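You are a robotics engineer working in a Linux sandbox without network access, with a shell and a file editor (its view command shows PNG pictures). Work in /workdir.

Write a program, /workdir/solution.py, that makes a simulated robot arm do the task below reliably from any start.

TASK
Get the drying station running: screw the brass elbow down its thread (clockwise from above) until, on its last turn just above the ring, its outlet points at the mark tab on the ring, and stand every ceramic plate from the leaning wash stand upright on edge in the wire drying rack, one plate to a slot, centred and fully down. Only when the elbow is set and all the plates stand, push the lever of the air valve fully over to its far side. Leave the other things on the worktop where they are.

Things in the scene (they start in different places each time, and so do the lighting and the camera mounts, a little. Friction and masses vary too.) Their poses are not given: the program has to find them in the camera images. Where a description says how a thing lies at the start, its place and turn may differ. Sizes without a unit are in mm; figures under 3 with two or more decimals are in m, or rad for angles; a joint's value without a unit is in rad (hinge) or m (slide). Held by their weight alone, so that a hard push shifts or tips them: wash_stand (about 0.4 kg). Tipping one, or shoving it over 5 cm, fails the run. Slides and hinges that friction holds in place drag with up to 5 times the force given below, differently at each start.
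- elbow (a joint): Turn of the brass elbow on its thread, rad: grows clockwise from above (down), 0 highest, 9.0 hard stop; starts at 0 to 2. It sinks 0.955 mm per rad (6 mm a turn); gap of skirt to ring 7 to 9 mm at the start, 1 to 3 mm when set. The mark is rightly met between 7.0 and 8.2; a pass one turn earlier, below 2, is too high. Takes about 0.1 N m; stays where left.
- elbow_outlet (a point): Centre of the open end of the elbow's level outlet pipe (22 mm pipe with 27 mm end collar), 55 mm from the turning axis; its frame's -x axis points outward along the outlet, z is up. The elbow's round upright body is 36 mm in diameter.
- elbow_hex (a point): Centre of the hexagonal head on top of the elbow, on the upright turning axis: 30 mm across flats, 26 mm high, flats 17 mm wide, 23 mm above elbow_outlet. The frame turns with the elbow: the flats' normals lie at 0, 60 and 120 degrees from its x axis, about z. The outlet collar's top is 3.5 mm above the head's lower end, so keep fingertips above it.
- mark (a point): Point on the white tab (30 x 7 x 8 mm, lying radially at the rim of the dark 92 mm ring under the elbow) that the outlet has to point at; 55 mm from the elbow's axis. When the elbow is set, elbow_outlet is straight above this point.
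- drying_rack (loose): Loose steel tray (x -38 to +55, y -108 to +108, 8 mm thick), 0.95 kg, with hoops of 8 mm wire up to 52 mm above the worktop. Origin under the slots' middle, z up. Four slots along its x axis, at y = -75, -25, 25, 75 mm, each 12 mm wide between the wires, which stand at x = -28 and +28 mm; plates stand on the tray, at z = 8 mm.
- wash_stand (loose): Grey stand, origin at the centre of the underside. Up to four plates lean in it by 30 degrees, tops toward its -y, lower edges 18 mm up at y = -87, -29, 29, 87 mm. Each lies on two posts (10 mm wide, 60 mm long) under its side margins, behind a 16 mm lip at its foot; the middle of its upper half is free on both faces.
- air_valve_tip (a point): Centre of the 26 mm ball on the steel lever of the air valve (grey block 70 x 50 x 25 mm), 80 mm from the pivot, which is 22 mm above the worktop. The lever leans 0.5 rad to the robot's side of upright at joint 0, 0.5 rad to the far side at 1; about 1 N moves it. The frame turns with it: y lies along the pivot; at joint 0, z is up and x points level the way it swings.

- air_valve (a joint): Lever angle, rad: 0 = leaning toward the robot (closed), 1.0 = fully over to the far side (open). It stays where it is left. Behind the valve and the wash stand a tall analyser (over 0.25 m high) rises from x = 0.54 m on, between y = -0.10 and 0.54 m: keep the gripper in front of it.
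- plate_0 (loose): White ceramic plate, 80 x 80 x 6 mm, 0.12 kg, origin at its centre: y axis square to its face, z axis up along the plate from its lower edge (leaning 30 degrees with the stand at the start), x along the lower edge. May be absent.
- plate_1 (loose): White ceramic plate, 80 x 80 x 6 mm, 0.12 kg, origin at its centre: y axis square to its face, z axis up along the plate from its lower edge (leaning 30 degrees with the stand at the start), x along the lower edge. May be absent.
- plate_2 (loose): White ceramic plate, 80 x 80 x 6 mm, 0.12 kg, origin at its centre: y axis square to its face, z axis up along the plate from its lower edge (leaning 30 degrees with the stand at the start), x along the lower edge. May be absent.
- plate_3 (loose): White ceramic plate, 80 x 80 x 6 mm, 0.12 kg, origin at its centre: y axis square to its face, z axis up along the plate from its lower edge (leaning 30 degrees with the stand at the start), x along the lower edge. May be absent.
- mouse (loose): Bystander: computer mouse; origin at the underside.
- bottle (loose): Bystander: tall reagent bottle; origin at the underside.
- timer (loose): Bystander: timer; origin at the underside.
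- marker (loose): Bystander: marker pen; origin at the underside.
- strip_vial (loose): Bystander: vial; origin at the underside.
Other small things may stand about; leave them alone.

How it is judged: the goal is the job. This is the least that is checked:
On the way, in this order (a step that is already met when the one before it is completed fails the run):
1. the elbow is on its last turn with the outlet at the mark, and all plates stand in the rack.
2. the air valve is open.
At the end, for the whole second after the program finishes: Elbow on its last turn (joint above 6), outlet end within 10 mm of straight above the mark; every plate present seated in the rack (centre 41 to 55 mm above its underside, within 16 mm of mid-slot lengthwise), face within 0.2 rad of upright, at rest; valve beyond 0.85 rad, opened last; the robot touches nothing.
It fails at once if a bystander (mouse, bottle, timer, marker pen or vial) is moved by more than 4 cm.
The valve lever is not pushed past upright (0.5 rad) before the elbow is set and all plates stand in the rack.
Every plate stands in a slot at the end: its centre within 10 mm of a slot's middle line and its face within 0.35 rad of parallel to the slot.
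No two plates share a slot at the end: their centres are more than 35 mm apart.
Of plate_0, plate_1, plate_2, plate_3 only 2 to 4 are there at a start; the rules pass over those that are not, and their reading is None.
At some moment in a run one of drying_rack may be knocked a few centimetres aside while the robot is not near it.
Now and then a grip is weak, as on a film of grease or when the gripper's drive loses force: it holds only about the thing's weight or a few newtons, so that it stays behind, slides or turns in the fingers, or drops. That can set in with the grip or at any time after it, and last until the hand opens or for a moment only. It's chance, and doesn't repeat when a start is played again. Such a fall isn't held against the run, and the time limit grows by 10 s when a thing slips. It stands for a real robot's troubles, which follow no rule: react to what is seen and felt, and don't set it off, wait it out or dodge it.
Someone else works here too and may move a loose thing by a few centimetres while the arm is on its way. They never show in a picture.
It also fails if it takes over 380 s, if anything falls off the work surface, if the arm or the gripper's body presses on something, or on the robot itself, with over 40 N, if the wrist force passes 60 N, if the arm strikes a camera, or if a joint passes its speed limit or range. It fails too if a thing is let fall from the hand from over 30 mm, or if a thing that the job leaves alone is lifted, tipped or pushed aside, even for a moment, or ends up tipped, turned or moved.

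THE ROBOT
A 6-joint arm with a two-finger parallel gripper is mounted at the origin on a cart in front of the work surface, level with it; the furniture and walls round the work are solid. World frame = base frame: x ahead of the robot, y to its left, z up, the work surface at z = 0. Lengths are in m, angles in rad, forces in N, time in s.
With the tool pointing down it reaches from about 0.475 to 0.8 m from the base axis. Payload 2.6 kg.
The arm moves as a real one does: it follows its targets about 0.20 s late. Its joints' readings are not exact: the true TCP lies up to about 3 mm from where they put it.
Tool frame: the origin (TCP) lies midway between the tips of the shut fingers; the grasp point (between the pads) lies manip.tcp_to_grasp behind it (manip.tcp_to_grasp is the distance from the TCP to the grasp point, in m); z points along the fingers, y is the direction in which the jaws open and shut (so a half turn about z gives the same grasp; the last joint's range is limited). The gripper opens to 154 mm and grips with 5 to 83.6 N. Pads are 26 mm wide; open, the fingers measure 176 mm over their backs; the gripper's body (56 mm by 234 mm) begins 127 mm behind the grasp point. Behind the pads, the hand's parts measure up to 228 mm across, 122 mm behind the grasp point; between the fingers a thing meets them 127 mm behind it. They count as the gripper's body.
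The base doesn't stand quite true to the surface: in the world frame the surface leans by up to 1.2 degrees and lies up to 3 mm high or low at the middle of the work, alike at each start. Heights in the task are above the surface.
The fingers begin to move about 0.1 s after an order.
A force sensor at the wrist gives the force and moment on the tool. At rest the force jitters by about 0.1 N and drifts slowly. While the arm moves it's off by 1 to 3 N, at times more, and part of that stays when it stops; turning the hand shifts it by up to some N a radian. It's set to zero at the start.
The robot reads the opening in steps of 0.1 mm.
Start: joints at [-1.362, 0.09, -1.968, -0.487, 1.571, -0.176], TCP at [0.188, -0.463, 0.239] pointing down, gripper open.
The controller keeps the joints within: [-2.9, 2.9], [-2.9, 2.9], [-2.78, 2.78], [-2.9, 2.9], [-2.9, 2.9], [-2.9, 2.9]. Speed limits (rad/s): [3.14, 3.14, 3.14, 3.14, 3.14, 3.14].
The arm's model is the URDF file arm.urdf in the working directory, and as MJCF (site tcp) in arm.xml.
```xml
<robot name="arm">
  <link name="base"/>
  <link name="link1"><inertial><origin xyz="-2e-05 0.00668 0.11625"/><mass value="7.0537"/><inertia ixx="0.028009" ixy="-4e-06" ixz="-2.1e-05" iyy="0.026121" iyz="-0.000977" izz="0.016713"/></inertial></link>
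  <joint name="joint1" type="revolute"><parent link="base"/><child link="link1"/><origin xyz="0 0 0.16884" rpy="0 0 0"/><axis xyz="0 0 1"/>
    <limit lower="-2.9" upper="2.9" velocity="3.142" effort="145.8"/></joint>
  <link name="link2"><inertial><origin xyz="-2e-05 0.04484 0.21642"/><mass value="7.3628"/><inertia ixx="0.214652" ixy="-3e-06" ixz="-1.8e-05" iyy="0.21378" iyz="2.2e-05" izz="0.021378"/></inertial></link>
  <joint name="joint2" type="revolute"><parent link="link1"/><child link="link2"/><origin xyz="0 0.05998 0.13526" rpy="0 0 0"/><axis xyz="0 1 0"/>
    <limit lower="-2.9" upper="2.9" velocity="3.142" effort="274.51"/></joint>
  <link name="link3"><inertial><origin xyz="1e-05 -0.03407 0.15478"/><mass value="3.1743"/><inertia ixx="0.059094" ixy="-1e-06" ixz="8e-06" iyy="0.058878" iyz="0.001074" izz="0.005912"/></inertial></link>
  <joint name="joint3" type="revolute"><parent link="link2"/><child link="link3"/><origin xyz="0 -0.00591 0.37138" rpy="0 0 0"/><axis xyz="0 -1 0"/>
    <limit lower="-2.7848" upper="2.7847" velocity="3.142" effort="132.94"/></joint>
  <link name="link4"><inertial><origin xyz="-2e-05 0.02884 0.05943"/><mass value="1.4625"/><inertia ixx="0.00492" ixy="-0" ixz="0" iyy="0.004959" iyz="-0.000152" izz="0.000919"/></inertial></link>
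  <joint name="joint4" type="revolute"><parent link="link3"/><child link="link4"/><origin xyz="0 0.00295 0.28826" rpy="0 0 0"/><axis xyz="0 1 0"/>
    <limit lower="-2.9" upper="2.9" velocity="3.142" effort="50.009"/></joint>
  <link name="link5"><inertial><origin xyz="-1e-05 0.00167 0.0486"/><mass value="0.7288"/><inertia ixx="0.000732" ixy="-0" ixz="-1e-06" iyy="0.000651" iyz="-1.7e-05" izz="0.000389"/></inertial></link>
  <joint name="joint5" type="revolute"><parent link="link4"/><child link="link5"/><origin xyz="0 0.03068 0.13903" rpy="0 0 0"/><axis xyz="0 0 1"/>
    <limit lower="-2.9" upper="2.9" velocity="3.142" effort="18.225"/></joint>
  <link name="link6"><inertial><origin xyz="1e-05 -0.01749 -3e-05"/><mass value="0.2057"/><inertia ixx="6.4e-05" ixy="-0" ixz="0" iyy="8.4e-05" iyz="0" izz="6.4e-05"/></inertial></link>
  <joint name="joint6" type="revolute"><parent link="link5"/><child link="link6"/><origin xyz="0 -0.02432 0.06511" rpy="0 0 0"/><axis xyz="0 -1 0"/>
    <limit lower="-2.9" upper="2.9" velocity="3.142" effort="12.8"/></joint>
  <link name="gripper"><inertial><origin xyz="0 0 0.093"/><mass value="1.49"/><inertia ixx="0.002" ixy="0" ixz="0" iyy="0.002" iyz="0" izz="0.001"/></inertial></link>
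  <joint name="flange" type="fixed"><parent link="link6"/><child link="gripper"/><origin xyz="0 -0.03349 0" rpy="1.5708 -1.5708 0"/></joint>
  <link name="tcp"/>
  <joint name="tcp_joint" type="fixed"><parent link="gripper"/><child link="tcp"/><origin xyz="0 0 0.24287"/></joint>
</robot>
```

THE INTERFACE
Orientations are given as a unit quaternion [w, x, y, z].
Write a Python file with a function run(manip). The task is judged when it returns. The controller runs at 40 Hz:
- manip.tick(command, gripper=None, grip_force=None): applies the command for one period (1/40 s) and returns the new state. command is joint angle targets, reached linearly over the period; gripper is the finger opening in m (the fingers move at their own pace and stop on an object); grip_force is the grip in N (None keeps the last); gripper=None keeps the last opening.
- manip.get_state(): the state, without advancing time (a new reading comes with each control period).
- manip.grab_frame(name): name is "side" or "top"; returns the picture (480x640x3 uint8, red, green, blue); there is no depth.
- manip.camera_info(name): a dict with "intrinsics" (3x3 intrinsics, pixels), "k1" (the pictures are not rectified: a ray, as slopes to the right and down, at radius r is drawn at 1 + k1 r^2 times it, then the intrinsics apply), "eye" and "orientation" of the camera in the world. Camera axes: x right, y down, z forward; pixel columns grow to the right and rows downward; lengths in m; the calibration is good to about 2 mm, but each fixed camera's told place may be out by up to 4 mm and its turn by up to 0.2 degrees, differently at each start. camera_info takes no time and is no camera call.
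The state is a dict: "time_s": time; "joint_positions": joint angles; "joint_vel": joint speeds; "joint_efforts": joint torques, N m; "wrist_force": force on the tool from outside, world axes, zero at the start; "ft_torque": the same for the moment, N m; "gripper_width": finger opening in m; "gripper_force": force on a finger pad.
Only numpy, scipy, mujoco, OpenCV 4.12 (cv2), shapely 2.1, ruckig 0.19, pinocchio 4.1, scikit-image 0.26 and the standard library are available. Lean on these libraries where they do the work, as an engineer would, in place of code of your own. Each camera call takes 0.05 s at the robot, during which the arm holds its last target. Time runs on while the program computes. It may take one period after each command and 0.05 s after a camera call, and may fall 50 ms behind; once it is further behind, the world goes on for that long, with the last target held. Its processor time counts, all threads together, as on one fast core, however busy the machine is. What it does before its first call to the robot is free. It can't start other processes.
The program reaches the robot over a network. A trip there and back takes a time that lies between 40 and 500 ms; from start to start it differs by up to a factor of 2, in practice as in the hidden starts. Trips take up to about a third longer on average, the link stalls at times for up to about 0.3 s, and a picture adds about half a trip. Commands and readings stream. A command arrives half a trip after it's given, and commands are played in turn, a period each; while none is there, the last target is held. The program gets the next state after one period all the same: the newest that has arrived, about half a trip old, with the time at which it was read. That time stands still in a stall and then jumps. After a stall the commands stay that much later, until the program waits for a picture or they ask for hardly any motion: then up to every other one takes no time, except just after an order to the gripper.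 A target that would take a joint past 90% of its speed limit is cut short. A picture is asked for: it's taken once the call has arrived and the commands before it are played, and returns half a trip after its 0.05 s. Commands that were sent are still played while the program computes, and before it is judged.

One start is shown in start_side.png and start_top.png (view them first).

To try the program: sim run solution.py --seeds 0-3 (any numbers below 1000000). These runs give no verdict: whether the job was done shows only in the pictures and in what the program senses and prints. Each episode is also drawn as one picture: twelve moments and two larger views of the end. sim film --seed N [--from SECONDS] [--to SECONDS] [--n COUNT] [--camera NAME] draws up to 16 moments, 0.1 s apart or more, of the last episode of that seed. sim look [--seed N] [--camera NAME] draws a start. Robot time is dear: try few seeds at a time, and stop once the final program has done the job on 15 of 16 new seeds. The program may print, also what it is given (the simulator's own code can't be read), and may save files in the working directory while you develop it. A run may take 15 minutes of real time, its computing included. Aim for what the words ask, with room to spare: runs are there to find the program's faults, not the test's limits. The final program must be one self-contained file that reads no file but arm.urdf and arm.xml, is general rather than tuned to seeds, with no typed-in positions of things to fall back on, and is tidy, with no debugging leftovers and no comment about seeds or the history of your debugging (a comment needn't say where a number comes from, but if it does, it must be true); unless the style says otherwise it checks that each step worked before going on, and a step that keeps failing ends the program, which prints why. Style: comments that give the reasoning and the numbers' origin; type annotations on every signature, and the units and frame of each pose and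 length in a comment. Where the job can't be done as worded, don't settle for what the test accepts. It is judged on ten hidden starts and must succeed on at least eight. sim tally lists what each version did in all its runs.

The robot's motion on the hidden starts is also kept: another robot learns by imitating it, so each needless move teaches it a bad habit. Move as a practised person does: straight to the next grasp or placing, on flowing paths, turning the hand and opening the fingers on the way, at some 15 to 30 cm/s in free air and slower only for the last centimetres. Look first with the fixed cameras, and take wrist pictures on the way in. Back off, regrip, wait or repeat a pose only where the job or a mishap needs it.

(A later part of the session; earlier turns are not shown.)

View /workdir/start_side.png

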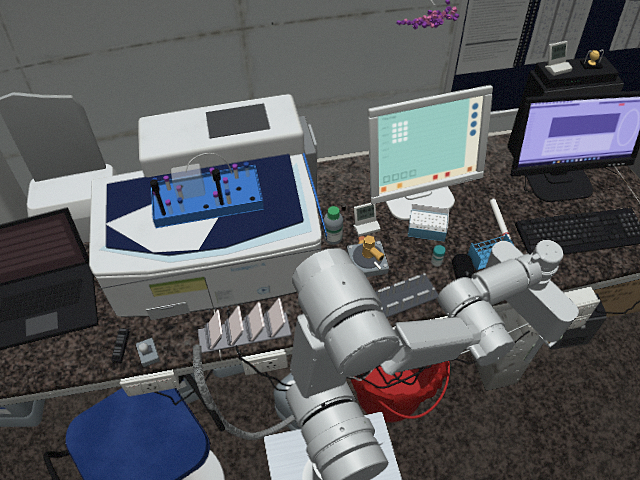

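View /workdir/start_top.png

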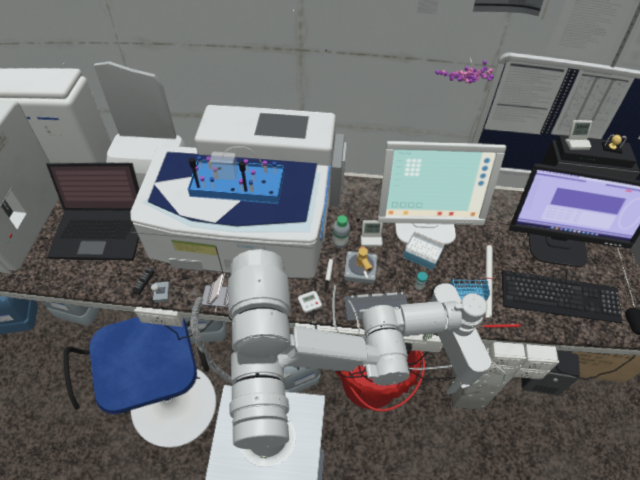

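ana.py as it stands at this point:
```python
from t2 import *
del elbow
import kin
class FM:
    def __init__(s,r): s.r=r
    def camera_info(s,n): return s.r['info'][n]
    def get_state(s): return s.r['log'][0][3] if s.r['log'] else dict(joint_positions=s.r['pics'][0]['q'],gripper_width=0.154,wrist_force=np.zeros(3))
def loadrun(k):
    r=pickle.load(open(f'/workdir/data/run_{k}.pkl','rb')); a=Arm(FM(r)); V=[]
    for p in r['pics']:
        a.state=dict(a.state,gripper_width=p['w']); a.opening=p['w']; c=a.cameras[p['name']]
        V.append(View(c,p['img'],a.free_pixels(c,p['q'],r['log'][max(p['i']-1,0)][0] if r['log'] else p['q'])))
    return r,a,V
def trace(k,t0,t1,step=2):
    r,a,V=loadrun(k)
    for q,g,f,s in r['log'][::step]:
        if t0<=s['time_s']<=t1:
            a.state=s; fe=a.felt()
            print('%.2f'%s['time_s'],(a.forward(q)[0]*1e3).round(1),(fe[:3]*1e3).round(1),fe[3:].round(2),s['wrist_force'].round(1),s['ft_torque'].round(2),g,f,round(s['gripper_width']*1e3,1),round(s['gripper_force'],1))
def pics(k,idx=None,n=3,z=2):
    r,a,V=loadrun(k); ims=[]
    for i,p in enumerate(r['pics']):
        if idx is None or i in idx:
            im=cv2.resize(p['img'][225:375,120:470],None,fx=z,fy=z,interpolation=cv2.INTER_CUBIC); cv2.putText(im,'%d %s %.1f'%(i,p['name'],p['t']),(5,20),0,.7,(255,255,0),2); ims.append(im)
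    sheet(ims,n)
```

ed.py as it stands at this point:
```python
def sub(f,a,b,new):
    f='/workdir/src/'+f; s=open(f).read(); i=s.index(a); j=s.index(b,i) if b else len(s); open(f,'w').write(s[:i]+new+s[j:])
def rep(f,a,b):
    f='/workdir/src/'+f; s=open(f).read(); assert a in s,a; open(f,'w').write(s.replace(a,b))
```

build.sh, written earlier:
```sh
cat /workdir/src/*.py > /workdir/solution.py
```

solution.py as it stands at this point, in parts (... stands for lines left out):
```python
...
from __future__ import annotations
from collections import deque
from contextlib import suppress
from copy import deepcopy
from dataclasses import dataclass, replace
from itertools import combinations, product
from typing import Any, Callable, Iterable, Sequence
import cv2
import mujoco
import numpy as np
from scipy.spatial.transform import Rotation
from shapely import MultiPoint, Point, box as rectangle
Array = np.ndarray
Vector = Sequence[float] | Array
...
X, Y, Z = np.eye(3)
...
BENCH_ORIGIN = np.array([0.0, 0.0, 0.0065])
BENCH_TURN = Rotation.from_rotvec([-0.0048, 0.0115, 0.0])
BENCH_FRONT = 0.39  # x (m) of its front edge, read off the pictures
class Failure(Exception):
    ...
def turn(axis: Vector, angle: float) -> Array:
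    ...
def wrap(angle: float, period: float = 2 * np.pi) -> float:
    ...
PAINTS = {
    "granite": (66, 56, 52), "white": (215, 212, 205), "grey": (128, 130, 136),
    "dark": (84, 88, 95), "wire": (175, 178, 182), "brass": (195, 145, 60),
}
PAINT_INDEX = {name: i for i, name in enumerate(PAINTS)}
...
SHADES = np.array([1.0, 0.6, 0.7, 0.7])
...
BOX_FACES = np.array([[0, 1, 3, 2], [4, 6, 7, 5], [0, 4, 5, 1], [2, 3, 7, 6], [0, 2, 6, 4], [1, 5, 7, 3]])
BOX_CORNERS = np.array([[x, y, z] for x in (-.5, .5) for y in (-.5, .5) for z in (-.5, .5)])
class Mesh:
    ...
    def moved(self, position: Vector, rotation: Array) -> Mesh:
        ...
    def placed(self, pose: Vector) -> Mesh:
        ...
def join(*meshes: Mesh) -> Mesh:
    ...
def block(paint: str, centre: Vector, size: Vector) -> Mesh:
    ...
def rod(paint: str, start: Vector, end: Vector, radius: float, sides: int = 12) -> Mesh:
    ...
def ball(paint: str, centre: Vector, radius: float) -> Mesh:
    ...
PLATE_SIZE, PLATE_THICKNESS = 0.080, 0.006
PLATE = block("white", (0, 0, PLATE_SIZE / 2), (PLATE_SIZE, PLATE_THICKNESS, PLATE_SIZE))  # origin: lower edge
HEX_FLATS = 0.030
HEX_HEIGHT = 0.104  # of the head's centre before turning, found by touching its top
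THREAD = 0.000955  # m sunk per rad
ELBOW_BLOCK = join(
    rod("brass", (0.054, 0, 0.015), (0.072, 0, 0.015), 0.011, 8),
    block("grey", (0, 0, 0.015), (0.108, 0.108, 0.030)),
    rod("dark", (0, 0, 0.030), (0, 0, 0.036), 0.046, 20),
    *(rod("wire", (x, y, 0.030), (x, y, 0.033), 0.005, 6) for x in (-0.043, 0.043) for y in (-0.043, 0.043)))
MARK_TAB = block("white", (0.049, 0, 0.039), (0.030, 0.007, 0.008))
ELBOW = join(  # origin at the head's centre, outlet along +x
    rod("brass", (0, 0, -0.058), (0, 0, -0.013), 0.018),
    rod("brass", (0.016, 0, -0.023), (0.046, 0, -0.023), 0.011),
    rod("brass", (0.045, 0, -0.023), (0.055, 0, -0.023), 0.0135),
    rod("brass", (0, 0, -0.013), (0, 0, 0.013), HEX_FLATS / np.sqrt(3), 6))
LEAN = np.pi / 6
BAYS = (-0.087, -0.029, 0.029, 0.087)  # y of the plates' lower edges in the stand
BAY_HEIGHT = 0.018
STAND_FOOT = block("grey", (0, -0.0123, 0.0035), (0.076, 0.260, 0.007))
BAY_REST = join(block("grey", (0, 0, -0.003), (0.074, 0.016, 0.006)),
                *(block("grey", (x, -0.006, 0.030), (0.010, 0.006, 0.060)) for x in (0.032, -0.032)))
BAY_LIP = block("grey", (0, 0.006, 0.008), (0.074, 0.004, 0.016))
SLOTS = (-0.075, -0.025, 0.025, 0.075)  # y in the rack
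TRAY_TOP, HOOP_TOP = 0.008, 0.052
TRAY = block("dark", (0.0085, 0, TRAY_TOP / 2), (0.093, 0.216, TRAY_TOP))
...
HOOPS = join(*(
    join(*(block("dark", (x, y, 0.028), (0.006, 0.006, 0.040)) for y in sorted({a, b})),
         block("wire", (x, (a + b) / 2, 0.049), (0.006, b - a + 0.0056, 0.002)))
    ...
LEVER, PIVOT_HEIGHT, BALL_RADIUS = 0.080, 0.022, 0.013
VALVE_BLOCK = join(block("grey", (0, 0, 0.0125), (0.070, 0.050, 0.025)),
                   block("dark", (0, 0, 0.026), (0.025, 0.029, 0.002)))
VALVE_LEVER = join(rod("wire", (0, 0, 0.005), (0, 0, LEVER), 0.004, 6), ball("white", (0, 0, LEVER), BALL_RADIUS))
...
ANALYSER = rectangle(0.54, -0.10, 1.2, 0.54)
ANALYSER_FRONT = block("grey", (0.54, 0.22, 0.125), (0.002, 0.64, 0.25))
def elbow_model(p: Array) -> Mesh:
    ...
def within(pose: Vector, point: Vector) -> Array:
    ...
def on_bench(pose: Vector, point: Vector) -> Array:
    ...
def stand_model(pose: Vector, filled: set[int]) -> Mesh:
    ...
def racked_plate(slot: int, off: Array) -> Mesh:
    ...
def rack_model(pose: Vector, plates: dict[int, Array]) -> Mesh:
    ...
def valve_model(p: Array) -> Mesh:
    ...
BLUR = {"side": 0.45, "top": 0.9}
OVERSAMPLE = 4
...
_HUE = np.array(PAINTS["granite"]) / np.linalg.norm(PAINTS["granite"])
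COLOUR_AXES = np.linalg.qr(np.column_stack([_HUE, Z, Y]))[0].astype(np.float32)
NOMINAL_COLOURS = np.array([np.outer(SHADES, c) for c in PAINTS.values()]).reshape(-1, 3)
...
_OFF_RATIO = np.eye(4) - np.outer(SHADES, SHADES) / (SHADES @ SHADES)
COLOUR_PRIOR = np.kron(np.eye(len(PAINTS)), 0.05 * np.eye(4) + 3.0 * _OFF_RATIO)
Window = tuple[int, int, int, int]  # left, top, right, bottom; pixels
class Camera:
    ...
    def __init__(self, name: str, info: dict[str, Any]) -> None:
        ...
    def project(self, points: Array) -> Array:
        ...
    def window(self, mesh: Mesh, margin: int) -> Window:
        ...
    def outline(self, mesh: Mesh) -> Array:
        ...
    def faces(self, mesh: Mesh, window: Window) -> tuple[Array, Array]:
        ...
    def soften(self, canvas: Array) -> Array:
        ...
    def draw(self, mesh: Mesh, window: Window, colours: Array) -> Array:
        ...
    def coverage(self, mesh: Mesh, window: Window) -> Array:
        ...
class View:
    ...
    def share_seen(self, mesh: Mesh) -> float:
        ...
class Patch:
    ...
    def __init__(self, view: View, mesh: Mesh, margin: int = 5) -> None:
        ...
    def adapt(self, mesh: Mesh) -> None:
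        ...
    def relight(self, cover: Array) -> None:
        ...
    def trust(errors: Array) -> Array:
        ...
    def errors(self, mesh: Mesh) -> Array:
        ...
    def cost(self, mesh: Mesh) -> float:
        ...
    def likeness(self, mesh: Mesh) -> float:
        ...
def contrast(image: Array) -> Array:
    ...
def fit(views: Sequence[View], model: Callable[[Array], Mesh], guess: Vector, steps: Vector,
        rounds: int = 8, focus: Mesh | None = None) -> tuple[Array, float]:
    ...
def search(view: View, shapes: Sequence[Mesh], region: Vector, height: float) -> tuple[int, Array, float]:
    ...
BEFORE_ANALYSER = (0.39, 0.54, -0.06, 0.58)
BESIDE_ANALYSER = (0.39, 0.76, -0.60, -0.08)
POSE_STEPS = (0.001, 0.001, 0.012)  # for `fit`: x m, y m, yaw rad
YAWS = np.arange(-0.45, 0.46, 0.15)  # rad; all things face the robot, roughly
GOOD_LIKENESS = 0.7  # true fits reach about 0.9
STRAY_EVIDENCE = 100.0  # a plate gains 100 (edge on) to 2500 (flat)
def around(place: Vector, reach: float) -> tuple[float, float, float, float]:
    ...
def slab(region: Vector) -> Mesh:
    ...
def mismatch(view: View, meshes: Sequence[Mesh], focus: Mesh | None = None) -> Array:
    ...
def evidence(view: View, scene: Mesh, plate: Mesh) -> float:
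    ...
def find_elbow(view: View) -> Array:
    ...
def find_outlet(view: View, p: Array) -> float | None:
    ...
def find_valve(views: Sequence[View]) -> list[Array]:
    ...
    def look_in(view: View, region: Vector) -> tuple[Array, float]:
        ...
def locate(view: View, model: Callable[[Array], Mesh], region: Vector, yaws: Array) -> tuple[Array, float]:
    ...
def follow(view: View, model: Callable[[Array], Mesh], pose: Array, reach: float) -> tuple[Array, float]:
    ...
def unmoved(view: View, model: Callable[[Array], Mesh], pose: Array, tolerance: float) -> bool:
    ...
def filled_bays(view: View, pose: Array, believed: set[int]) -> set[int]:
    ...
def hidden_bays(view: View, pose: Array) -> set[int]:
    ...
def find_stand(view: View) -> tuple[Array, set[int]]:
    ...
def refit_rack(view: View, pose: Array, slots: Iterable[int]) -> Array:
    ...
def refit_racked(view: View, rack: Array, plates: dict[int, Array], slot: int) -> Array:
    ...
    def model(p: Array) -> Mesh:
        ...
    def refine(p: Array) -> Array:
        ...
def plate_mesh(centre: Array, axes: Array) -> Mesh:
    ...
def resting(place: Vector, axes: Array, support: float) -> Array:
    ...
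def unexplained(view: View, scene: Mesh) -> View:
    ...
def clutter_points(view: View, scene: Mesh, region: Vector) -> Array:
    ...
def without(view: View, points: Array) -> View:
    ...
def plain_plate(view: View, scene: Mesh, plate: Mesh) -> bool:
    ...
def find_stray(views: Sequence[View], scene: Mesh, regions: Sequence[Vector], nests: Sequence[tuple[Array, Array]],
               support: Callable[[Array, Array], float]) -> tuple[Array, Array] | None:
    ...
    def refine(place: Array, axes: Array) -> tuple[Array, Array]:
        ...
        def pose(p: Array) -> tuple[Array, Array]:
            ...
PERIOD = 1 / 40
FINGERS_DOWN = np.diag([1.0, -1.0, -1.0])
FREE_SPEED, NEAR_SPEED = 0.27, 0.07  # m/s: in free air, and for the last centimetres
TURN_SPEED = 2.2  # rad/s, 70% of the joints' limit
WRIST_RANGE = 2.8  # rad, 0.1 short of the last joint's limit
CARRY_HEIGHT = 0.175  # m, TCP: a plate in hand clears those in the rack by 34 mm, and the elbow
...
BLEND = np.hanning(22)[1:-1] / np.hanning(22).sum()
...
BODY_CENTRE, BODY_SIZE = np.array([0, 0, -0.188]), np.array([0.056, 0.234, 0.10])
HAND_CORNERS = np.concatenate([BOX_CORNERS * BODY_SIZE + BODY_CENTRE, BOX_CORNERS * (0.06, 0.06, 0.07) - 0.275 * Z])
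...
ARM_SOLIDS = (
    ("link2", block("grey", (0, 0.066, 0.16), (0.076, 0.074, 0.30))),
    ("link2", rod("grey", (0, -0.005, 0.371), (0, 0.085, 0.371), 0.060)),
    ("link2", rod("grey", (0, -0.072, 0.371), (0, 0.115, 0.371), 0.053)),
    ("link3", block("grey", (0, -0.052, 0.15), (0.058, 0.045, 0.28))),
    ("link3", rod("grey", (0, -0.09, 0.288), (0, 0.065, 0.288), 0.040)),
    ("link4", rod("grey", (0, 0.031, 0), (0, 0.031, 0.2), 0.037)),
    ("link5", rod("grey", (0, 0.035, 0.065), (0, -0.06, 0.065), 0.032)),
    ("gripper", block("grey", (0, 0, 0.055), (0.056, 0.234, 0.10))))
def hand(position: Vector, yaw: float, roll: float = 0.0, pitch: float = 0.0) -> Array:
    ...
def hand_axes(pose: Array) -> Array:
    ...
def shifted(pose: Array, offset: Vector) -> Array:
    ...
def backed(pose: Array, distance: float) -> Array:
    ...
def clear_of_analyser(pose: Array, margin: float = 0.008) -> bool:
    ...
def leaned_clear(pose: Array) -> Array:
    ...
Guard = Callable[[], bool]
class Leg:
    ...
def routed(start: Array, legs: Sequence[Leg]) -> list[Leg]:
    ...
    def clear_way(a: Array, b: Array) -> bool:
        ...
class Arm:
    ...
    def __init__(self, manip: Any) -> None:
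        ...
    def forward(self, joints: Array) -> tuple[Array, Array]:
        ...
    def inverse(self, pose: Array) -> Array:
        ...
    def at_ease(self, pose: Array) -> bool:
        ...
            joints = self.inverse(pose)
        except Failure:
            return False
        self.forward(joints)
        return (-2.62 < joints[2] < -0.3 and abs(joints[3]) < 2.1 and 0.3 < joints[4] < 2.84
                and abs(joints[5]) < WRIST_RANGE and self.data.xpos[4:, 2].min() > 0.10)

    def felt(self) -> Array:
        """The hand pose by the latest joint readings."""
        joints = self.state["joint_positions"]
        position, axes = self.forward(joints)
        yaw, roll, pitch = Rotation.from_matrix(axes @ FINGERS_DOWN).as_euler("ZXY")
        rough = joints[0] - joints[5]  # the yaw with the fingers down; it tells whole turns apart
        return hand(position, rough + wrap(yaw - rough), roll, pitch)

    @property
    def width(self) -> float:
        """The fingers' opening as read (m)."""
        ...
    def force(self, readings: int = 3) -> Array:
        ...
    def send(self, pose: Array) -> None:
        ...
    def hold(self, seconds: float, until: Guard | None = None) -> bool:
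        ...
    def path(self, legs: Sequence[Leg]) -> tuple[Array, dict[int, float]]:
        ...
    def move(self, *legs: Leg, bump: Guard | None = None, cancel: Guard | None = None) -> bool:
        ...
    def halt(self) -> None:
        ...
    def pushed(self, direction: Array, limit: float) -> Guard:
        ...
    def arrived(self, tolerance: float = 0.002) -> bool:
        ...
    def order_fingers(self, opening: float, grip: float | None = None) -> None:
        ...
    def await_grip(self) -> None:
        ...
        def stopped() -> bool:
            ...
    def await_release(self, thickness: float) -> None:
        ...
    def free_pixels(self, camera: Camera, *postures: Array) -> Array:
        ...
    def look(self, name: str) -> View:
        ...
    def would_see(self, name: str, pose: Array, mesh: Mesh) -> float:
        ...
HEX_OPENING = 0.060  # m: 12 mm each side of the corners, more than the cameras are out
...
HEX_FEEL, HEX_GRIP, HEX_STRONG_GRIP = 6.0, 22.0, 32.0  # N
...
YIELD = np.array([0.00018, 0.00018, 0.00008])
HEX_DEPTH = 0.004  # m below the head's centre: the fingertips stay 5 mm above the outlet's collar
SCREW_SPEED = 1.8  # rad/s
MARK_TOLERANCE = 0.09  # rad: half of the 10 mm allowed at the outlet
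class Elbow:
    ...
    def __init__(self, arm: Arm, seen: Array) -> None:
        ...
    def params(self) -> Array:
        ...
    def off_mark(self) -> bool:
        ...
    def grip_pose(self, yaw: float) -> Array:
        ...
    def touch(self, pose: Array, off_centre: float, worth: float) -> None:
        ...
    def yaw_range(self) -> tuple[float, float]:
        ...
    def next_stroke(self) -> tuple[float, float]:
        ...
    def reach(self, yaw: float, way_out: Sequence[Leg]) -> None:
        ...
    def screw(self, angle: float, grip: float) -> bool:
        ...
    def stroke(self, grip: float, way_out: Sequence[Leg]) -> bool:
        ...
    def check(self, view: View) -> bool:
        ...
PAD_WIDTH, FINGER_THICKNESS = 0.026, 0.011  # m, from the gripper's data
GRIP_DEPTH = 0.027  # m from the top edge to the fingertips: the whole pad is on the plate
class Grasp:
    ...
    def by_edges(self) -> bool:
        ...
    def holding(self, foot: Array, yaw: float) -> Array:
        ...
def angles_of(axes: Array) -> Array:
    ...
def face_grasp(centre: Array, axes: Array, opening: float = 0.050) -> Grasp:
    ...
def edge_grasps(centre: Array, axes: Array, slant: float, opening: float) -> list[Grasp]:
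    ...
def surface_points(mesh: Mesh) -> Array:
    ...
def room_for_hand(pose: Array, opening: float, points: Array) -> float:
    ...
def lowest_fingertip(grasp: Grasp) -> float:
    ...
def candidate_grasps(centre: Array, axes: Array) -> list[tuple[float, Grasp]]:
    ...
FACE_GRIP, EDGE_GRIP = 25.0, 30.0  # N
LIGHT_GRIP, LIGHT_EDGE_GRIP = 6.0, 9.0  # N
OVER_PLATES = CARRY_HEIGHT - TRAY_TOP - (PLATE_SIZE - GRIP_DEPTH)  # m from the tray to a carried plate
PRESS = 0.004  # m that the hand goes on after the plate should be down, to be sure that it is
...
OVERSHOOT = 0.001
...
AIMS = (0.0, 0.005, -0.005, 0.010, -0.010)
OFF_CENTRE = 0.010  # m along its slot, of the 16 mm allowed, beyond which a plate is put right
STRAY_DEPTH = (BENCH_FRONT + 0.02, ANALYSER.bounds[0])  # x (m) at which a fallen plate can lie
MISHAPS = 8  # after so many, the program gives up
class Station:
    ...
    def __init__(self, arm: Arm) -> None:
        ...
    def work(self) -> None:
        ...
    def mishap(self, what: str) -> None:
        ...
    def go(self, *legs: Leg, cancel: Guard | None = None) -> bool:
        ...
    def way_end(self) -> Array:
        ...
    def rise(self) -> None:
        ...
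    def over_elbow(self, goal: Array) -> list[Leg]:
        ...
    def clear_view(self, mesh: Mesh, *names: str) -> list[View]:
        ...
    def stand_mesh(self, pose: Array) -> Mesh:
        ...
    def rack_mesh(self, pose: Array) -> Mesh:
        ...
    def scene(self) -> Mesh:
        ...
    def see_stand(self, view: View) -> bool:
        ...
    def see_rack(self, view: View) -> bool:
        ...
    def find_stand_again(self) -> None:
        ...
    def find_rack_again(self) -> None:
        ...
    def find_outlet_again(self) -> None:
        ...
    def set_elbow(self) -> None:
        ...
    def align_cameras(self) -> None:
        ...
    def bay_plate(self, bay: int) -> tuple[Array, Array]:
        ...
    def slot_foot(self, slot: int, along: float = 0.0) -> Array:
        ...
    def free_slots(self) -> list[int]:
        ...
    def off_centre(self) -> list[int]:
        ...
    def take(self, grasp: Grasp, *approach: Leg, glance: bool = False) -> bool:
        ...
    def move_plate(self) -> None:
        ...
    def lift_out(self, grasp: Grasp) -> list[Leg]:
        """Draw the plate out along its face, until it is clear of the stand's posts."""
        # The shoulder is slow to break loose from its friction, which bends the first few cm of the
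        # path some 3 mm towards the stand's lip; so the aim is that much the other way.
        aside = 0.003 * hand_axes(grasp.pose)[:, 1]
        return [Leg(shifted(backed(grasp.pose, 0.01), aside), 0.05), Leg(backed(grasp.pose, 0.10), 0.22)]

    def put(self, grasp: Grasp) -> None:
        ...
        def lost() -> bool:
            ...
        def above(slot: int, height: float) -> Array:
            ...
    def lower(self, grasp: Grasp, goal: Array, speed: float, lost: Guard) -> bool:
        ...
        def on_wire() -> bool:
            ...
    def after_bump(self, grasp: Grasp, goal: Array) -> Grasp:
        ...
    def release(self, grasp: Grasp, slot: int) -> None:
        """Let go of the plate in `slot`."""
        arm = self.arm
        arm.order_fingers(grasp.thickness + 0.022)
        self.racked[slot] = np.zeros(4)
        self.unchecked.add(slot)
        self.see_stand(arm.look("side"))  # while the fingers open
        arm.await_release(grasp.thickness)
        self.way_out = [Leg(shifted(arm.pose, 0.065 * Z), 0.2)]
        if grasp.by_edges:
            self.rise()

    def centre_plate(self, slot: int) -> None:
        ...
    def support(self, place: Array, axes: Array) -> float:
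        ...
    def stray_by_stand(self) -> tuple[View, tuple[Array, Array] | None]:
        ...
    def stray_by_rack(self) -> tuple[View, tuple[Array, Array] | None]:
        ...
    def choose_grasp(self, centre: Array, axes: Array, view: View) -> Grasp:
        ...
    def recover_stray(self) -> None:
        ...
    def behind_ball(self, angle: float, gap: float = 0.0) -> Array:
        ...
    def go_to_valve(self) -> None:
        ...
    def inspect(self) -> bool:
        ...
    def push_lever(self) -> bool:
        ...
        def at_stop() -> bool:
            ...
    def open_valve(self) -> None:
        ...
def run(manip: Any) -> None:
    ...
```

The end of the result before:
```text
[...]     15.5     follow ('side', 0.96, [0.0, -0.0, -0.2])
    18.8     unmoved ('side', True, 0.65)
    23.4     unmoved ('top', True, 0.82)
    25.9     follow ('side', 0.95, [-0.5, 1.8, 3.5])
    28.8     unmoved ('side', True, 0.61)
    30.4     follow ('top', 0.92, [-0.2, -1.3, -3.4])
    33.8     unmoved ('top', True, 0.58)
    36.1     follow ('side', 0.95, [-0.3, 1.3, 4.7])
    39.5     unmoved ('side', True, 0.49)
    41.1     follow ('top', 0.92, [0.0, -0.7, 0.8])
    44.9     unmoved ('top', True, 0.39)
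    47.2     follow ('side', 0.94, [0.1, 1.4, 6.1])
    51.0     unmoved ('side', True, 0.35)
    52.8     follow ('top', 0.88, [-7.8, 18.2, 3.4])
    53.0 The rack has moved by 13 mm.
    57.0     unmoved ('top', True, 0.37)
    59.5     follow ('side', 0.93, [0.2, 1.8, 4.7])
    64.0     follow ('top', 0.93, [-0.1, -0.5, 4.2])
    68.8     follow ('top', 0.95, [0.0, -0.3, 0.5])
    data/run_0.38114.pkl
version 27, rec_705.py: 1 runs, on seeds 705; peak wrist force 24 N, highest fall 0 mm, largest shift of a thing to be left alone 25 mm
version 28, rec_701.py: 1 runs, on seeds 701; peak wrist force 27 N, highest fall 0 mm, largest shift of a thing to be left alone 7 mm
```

```bash
cd /workdir && for t in 39.7 40.6; do p=$(sim film --seed 705 --from $t --to $(python -c "print($t+.05)") --n 1 --camera top | grep -o "/workdir.*png"); cp $p /tmp/m$t.png; done; python - <<'E'
import cv2,numpy as np
cv2.imwrite('/tmp/b.png',np.hstack([cv2.resize(cv2.imread(f'/tmp/m{t}.png')[190:300,280:430],None,fx=5,fy=5,interpolation=cv2.INTER_CUBIC) for t in (39.7,40.6)]))
E
cat > t21.py <<'E'
from ana import *
import sys
for k in sys.argv[1:]:
    r,a,V=loadrun(k); L=r['log']; print(k)
    for i in range(1,len(L)):
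        if L[i][2]==25.0 and L[i][1]==0.0 and L[i-1][1]>0.03:
            a.state=L[i+12][3]; p0=a.felt(); ax=hand_axes(p0); n=-ax[:,1]; up=-ax[:,2]; rest=np.mean([s['wrist_force'] for *_,s in L[i+10:i+16]],0)
            rows=[]
            for j in range(i+12,i+90):
                a.state=L[j][3]; d=(a.felt()-p0)[:3]*1e3; F=L[j][3]['wrist_force']-rest; rows.append([d@up,d@n,d[0],F@n,F@up,L[j][3]['gripper_force'],L[j][3]['gripper_width']])
            R=np.array(rows); g=np.argmax(R[:,5]>20)
            s='  gripped Fn %.1f dn %.1f |'%(R[g+3,3],R[g+3,1])
            for h in (1,3,6,10,16,25,40):
                m=np.argmax(R[:,0]>h); s+=' %d: dn %.1f dx %.1f Fn %.1f |'%(h,R[m,1],R[m,2],R[m,3])
            print(s)
E
python t21.py 0.38114 0.40522 0.36839 0.38327 0.36539
```

View /tmp/b.png

```text
0.38114
  gripped Fn 0.1 dn 0.0 | 1: dn 1.3 dx -6.2 Fn -0.4 | 3: dn 1.3 dx -6.2 Fn -0.4 | 6: dn 1.2 dx -5.7 Fn -1.2 | 10: dn 1.2 dx -5.4 Fn -1.8 | 16: dn 1.5 dx -5.2 Fn -0.6 | 25: dn 2.2 dx -4.6 Fn -0.3 | 40: dn 2.5 dx -4.0 Fn -1.3 |
  gripped Fn 0.1 dn -0.0 | 1: dn 0.7 dx -4.2 Fn -0.0 | 3: dn 0.8 dx -4.5 Fn -0.1 | 6: dn 0.8 dx -4.6 Fn -0.7 | 10: dn 0.6 dx -6.7 Fn -0.3 | 16: dn 0.7 dx -7.4 Fn 0.6 | 25: dn 1.2 dx -6.7 Fn 1.6 | 40: dn 2.0 dx -5.8 Fn 2.1 |
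  gripped Fn 0.2 dn 0.0 | 1: dn 0.3 dx -1.8 Fn -2.2 | 3: dn 0.7 dx -2.5 Fn -1.1 | 6: dn 0.6 dx -2.6 Fn -0.8 | 10: dn 0.6 dx -2.7 Fn -1.0 | 16: dn 0.4 dx -3.7 Fn -0.7 | 25: dn -0.1 dx -6.1 Fn -0.8 | 40: dn 0.1 dx -6.6 Fn 0.1 |
  gripped Fn -0.0 dn -0.1 | 1: dn 0.2 dx -0.5 Fn -1.5 | 3: dn 1.4 dx -0.5 Fn -0.5 | 6: dn 0.5 dx -0.2 Fn 0.6 | 10: dn -0.1 dx -0.6 Fn 0.1 | 16: dn -0.1 dx -0.7 Fn 0.1 | 25: dn -0.2 dx -0.3 Fn -0.4 | 40: dn -0.2 dx -0.4 Fn 1.1 |
0.40522
  gripped Fn 0.2 dn -0.0 | 1: dn 0.8 dx -6.4 Fn -0.9 | 3: dn 0.8 dx -7.3 Fn -0.3 | 6: dn 0.8 dx -8.0 Fn -0.8 | 10: dn 0.8 dx -8.4 Fn -0.5 | 16: dn 0.9 dx -8.4 Fn -2.1 | 25: dn 2.0 dx -8.2 Fn -0.6 | 40: dn 2.7 dx -8.3 Fn 0.5 |
  gripped Fn -0.3 dn -0.1 | 1: dn 0.5 dx -4.0 Fn -0.4 | 3: dn 0.5 dx -4.2 Fn -1.2 | 6: dn 0.5 dx -4.8 Fn -0.5 | 10: dn 0.4 dx -6.1 Fn -0.3 | 16: dn 0.2 dx -8.6 Fn -0.0 | 25: dn 0.3 dx -9.9 Fn -0.5 | 40: dn 1.2 dx -9.7 Fn 1.1 |
  gripped Fn 0.4 dn 0.2 | 1: dn 1.7 dx -0.1 Fn 1.0 | 3: dn 1.7 dx -0.1 Fn 1.0 | 6: dn 1.7 dx -0.1 Fn 1.0 | 10: dn 1.7 dx -0.1 Fn 1.0 | 16: dn 1.7 dx -0.1 Fn 1.0 | 25: dn -0.8 dx -3.2 Fn 0.8 | 40: dn -1.8 dx -7.0 Fn 0.3 |
0.36839
  gripped Fn -0.2 dn -0.0 | 1: dn 3.0 dx -5.1 Fn 0.7 | 3: dn 2.9 dx -3.5 Fn 0.4 | 6: dn 2.9 dx -3.5 Fn 0.4 | 10: dn 2.9 dx -2.8 Fn -0.7 | 16: dn 3.5 dx -1.8 Fn 0.4 | 25: dn 3.8 dx -1.3 Fn 0.5 | 40: dn 3.5 dx 0.4 Fn 0.1 |
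  gripped Fn 0.3 dn -0.1 | 1: dn 1.2 dx -5.3 Fn -0.7 | 3: dn 1.2 dx -5.6 Fn -0.9 | 6: dn 1.2 dx -4.8 Fn 0.0 | 10: dn 1.2 dx -4.3 Fn -1.1 | 16: dn 1.9 dx -3.6 Fn 1.4 | 25: dn 2.7 dx -2.2 Fn 0.7 | 40: dn 2.5 dx -1.4 Fn 0.3 |
0.38327
  gripped Fn 0.0 dn -0.0 | 1: dn 2.2 dx -5.4 Fn -0.5 | 3: dn 2.3 dx -5.3 Fn -1.3 | 6: dn 2.3 dx -4.3 Fn -0.4 | 10: dn 2.3 dx -3.9 Fn -1.4 | 16: dn 2.7 dx -3.5 Fn -1.3 | 25: dn 3.3 dx -3.0 Fn 1.1 | 40: dn 3.0 dx -2.3 Fn 1.4 |
  gripped Fn 0.0 dn -0.1 | 1: dn 1.1 dx -5.4 Fn -0.1 | 3: dn 1.2 dx -5.7 Fn -0.1 | 6: dn 1.2 dx -5.3 Fn 0.4 | 10: dn 1.2 dx -4.6 Fn -0.4 | 16: dn 1.5 dx -4.3 Fn -0.5 | 25: dn 2.4 dx -3.6 Fn 0.7 | 40: dn 2.6 dx -2.7 Fn 0.0 |
0.36539
  gripped Fn 0.1 dn -0.0 | 1: dn 2.5 dx -5.6 Fn -0.8 | 3: dn 2.5 dx -5.3 Fn -2.0 | 6: dn 2.5 dx -4.7 Fn -1.4 | 10: dn 2.6 dx -4.0 Fn -2.6 | 16: dn 3.0 dx -3.3 Fn -1.4 | 25: dn 3.4 dx -2.6 Fn 0.4 | 40: dn 3.2 dx -1.9 Fn 0.8 |
  gripped Fn 0.1 dn -0.0 | 1: dn 1.9 dx -6.7 Fn -0.2 | 3: dn 1.9 dx -6.7 Fn -2.0 | 6: dn 1.9 dx -6.2 Fn -2.5 | 10: dn 1.9 dx -5.4 Fn -2.2 | 16: dn 2.7 dx -4.5 Fn 0.4 | 25: dn 3.1 dx -4.0 Fn -0.5 | 40: dn 2.7 dx -2.1 Fn -0.7 |
  gripped Fn 0.2 dn -0.0 | 1: dn 0.6 dx -4.4 Fn -0.5 | 3: dn 0.6 dx -5.1 Fn -0.3 | 6: dn 0.5 dx -6.0 Fn -0.8 | 10: dn 0.5 dx -6.5 Fn -0.6 | 16: dn 0.6 dx -6.5 Fn -0.5 | 25: dn 1.2 dx -5.3 Fn 1.2 | 40: dn 1.8 dx -4.3 Fn 1.3 |
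```

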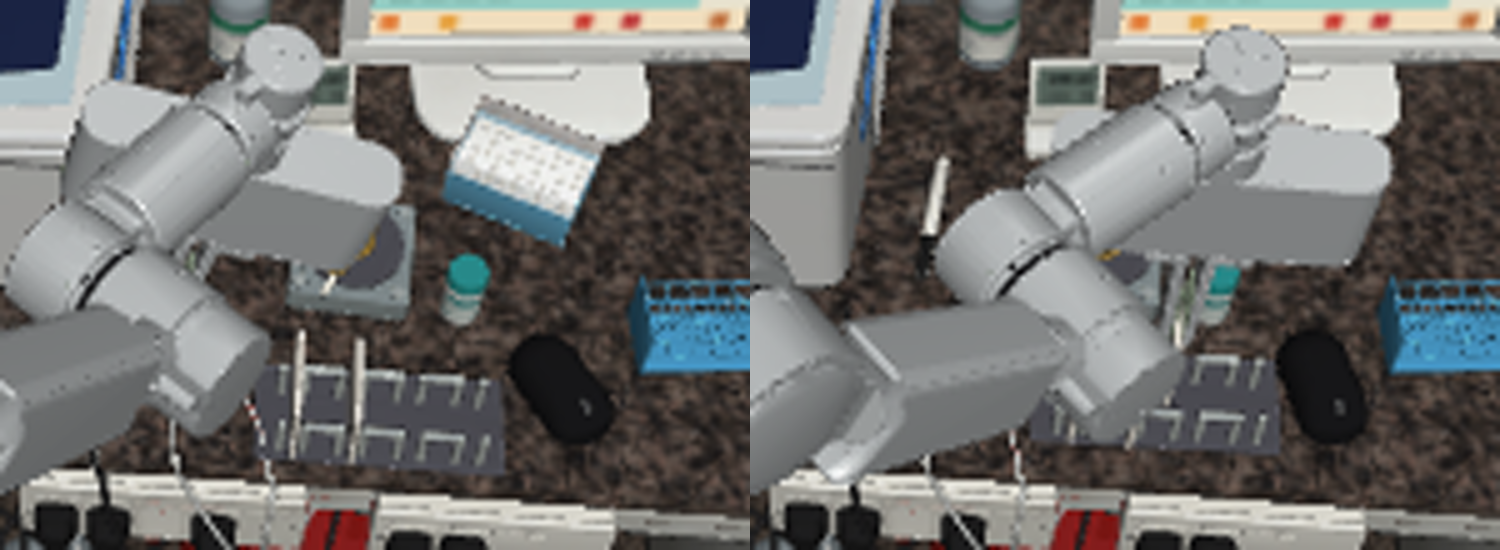

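```bash
cd /workdir && cat > t22.py <<'E'
from ana import *
import sys
for k in sys.argv[1:]:
    r,a,V=loadrun(k); L=r['log']; print(k)
    for i in range(1,len(L)):
        if L[i][2]==25.0 and L[i][1]==0.0 and L[i-1][1]>0.03:
            C=np.array([l[0] for l in L[i+5:i+110]]); Q=np.array([l[3]['joint_positions'] for l in L[i+5:i+110]]); s=np.argmax(np.abs(C-C[0]).max(1)>1e-4)
            print(' approach dir',np.sign(L[i][0]-L[i-20][0]),'lift',((C[s+30]-C[0])*1e3).round(0),'resid',((Q[s]-C[0])*1e3).round(1))
            print('   first move (ticks) cmd',[int(np.argmax(np.abs(C[s:,j]-C[0,j])>.001)) for j in range(6)],'read',[int(np.argmax(np.abs(Q[s:,j]-Q[s,j])>.001)) for j in range(6)])
            m=s+np.argmax(np.abs(Q[s:,1]-Q[s,1])>.001); print('   at breakaway q',((Q[m]-Q[s])*1e3).round(1),' cmd j2',((C[s:s+26:3,1]-C[0,1])*1e3).round(1))
E
python t22.py 0.38114 0.36839 0.36539
```

```text
0.38114
 approach dir [ 1.  1. -1. -1.  1.  1.] lift [-107. -294.  136.  479.  -30. -112.] resid [-0.5 -0.4  0.3  0.3 -0.9 -0.1]
   first move (ticks) cmd [4, 3, 6, 2, 10, 4] read [29, 24, 29, 23, 42, 24]
   at breakaway q [ 0.2 -9.5 -0.5 19.8 -0.7 -5.1]  cmd j2 [  -0.1   -1.5   -5.7  -15.   -34.2  -66.7 -111.7 -163.8 -215.6]
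 approach dir [ 1.  1. -1. -1.  1.  1.] lift [-113. -329.  100.  487.  -21. -123.] resid [-0.4 -0.3  0.1  0.4 -1.   0. ]
   first move (ticks) cmd [4, 3, 8, 2, 12, 4] read [25, 21, 31, 20, 32, 21]
   at breakaway q [-0.3 -1.8  0.4  4.7  0.4 -1.3]  cmd j2 [  -0.1   -1.6   -6.   -16.   -36.5  -71.4 -120.2 -177.8 -236.1]
 approach dir [ 1.  1. -1. -1.  1.  1.] lift [-114. -346.   57.  465.  -11. -127.] resid [-0.3 -0.1 -0.1  0.6 -0.7 -0. ]
   first move (ticks) cmd [4, 3, 10, 3, 23, 4] read [26, 22, 27, 21, 29, 22]
   at breakaway q [-0.2 -4.2 -0.2  7.2 -0.  -2.9]  cmd j2 [  -0.1   -1.6   -6.   -15.9  -36.3  -71.4 -121.1 -180.6 -242.3]
 approach dir [ 1.  1.  1. -1. -1.  1.] lift [-119. -358.   14.  438.   -6. -133.] resid [-0.2 -0.1  0.1  0.5 -1.  -0. ]
   first move (ticks) cmd [3, 2, 5, 2, 12, 3] read [30, 21, 32, 21, 23, 21]
   at breakaway q [-0.2 -1.9  0.1  2.3 -0.3 -1.3]  cmd j2 [  -0.3   -2.5   -8.   -20.1  -43.9  -82.3 -134.3 -194.5 -255.4]
0.36839
 approach dir [ 1.  1. -1. -1.  1.  1.] lift [ -83. -178.  170.  371.  -39.  -79.] resid [-0.1 -0.1  0.4  0.2 -1.3 -0.1]
   first move (ticks) cmd [5, 4, 4, 3, 8, 4] read [25, 21, 24, 19, 26, 21]
   at breakaway q [-0.7 -1.2  0.7  8.6  1.  -1.8]  cmd j2 [  -0.    -0.9   -3.3   -8.8  -20.4  -40.4  -67.9  -99.4 -130.1]
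 approach dir [ 1.  1. -1. -1.  1.  1.] lift [-101. -252.  130.  429.  -28. -108.] resid [-0.3 -0.1 -0.1  0.4 -0.8 -0. ]
   first move (ticks) cmd [4, 3, 5, 2, 10, 4] read [23, 20, 25, 19, 30, 20]
   at breakaway q [-0.1 -1.3  0.2  5.   0.7 -1.3]  cmd j2 [  -0.1   -1.3   -4.7  -12.6  -28.8  -56.3  -94.5 -138.8 -183. ]
0.36539
 approach dir [ 1.  1. -1. -1.  1.  1.] lift [ -81. -188.  168.  379.  -43.  -81.] resid [-0.4 -0.3  0.3 -0.1 -0.6 -0. ]
   first move (ticks) cmd [5, 4, 4, 2, 8, 4] read [24, 20, 19, 18, 22, 20]
   at breakaway q [-0.6 -1.4  1.3  8.4  0.7 -2. ]  cmd j2 [  -0.1   -0.9   -3.4   -9.2  -21.3  -42.1  -70.8 -103.5 -135.5]
 approach dir [ 1.  1. -1. -1.  1.  1.] lift [ -94. -226.  155.  418.  -37. -100.] resid [-0.3 -0.3  0.2 -0.1 -0.6 -0.1]
   first move (ticks) cmd [4, 3, 5, 2, 9, 4] read [23, 19, 22, 18, 27, 19]
   at breakaway q [-0.6 -1.4  1.   6.2  0.7 -1.4]  cmd j2 [  -0.1   -1.1   -4.3  -11.4  -26.1  -51.2  -85.8 -125.6 -164.7]
 approach dir [ 1.  1. -1. -1.  1.  1.] lift [-107. -296.   99.  451.  -22. -121.] resid [-0.4 -0.3  0.1  0.4 -0.5 -0.1]
   first move (ticks) cmd [4, 3, 8, 2, 12, 4] read [22, 19, 27, 19, 21, 19]
   at breakaway q [-0.3 -2.6  0.3  6.4 -0.2 -2.3]  cmd j2 [  -0.1   -1.4   -5.4  -14.3  -32.6  -63.8 -107.4 -158.6 -210.6]
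```

```bash
cd /workdir && cp solution.py solution_v26.py && python - <<'E'
from ed import *
sub('i_job.py','        # The shoulder is slow to break loose','    def put(','''        # The shoulder sticks for the first 0.008 rad while the wrist does not, which would swing the plate
        # against the stand's lip and shove the stand; so the shoulder is given that much of a start.
        lead = self.arm.hand_pose(self.arm.inverse(grasp.pose) - (0, 0.008, 0, 0, 0, 0)) - grasp.pose
        return [Leg(grasp.pose + lead, 0.025), Leg(backed(grasp.pose, 0.016) + lead, 0.06),
                Leg(backed(grasp.pose, 0.10), 0.22)]

''')
rep('f_arm.py','''    def felt(self) -> Array:
        """The hand pose by the latest joint readings."""
        joints = self.state["joint_positions"]
''','''    def hand_pose(self, joints: Array) -> Array:
        """The hand pose at the angles `joints` (rad)."""
''')
rep('f_arm.py','''    @property
    def width''','''    def felt(self) -> Array:
        """The hand pose by the latest joint readings."""
        return self.hand_pose(self.state["joint_positions"])

    @property
    def width''')
rep('i_job.py','''        self.way_out = [Leg(shifted(arm.pose, 0.065 * Z), 0.2)]
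        if grasp.by_edges:''','''        clear = TRAY_TOP + PLATE_SIZE + 0.034  # m: well above the plates, since the path's corner is rounded
        self.way_out = [Leg(shifted(arm.pose, (clear - arm.pose[2]) * Z), 0.2)]
        if grasp.by_edges:''')
E
sh build.sh; awk 'length>120' solution.py; (cat rec.py; echo "# a") > rec_a.py; sim run rec_a.py --seeds 124,102 | cut -c1-200 | grep -E "seed.*ran|peaks|follow ..side|Mishap|Done|data/"; sim tally | tail -1; python t21.py 0.36839 0.36539
```

```text
seed 124: ran (43.63 s, 0.84 s of it while the program computed)
  peaks (forces smoothed over 0.04 s; joint_speed as a share of its limit): {'wrist_N': 19.65, 'joint_speed': 0.7}
    13.7     follow ('side', 0.95, [-0.0, -0.1, -1.6])
    22.9     follow ('side', 0.95, [-1.4, 6.5, 8.3])
    33.1     follow ('side', 0.93, [-1.3, 6.4, 9.9])
    42.1 Done: the outlet is +0.02 rad from the mark, the plates stand +1, -0 mm from mid-slot, and the valve is open.
    data/run_0.36839.pkl
seed 102: ran (50.68 s, 0.98 s of it while the program computed)
  peaks (forces smoothed over 0.04 s; joint_speed as a share of its limit): {'wrist_N': 34.75, 'joint_speed': 0.72}; upsets: ['drying_rack was moved 26 mm at 2.1 s']
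    12.7     follow ('side', 0.95, [-0.0, -0.0, -1.3])
    21.8     follow ('side', 0.94, [-0.3, 5.0, 11.2])
    30.4     follow ('side', 0.95, [-1.4, 5.7, 12.1])
    40.4     follow ('side', 0.93, [-0.9, 5.6, 13.7])
    49.2 Done: the outlet is +0.01 rad from the mark, the plates stand +3, -4, -1 mm from mid-slot, and the valve is open.
    data/run_0.36539.pkl
The program as it stands hasn't run.
0.36839
  gripped Fn 0.1 dn -0.0 | 1: dn 0.5 dx -0.4 Fn -2.3 | 3: dn 3.0 dx -2.3 Fn -1.3 | 6: dn 4.8 dx -2.0 Fn -0.6 | 10: dn 5.1 dx -1.2 Fn -1.0 | 16: dn 5.7 dx 0.4 Fn -0.7 | 25: dn 6.2 dx 0.8 Fn 0.1 | 40: dn 6.2 dx 1.9 Fn 1.7 |
  gripped Fn 0.0 dn -0.0 | 1: dn 0.3 dx 0.1 Fn -1.8 | 3: dn 1.8 dx -1.2 Fn -1.3 | 6: dn 4.0 dx -2.8 Fn 0.0 | 10: dn 4.2 dx -1.8 Fn -0.4 | 16: dn 4.7 dx -0.7 Fn 1.4 | 25: dn 4.9 dx -0.6 Fn -1.5 | 40: dn 5.5 dx 0.8 Fn -0.4 |
0.36539
  gripped Fn -0.1 dn -0.0 | 1: dn 0.8 dx -1.0 Fn -2.8 | 3: dn 3.2 dx -2.7 Fn -0.8 | 6: dn 4.9 dx -1.6 Fn -0.0 | 10: dn 5.1 dx -0.6 Fn -0.4 | 16: dn 5.8 dx 0.1 Fn 1.1 | 25: dn 6.5 dx 0.3 Fn 0.3 | 40: dn 6.3 dx 0.9 Fn -0.2 |
  gripped Fn -0.0 dn -0.0 | 1: dn 1.3 dx -2.0 Fn -2.4 | 3: dn 3.3 dx -3.6 Fn -1.6 | 6: dn 4.6 dx -3.3 Fn -0.7 | 10: dn 4.6 dx -2.4 Fn -1.3 | 16: dn 5.4 dx -1.4 Fn -0.0 | 25: dn 5.8 dx -1.3 Fn -0.2 | 40: dn 5.9 dx -0.5 Fn -0.4 |
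  gripped Fn 0.1 dn 0.1 | 1: dn 0.4 dx 0.3 Fn -2.7 | 3: dn 2.1 dx -0.1 Fn -1.7 | 6: dn 4.0 dx -2.5 Fn -0.8 | 10: dn 4.3 dx -3.3 Fn -0.8 | 16: dn 4.6 dx -3.1 Fn 0.4 | 25: dn 4.9 dx -2.5 Fn 0.8 | 40: dn 5.2 dx -1.7 Fn 0.9 |
```

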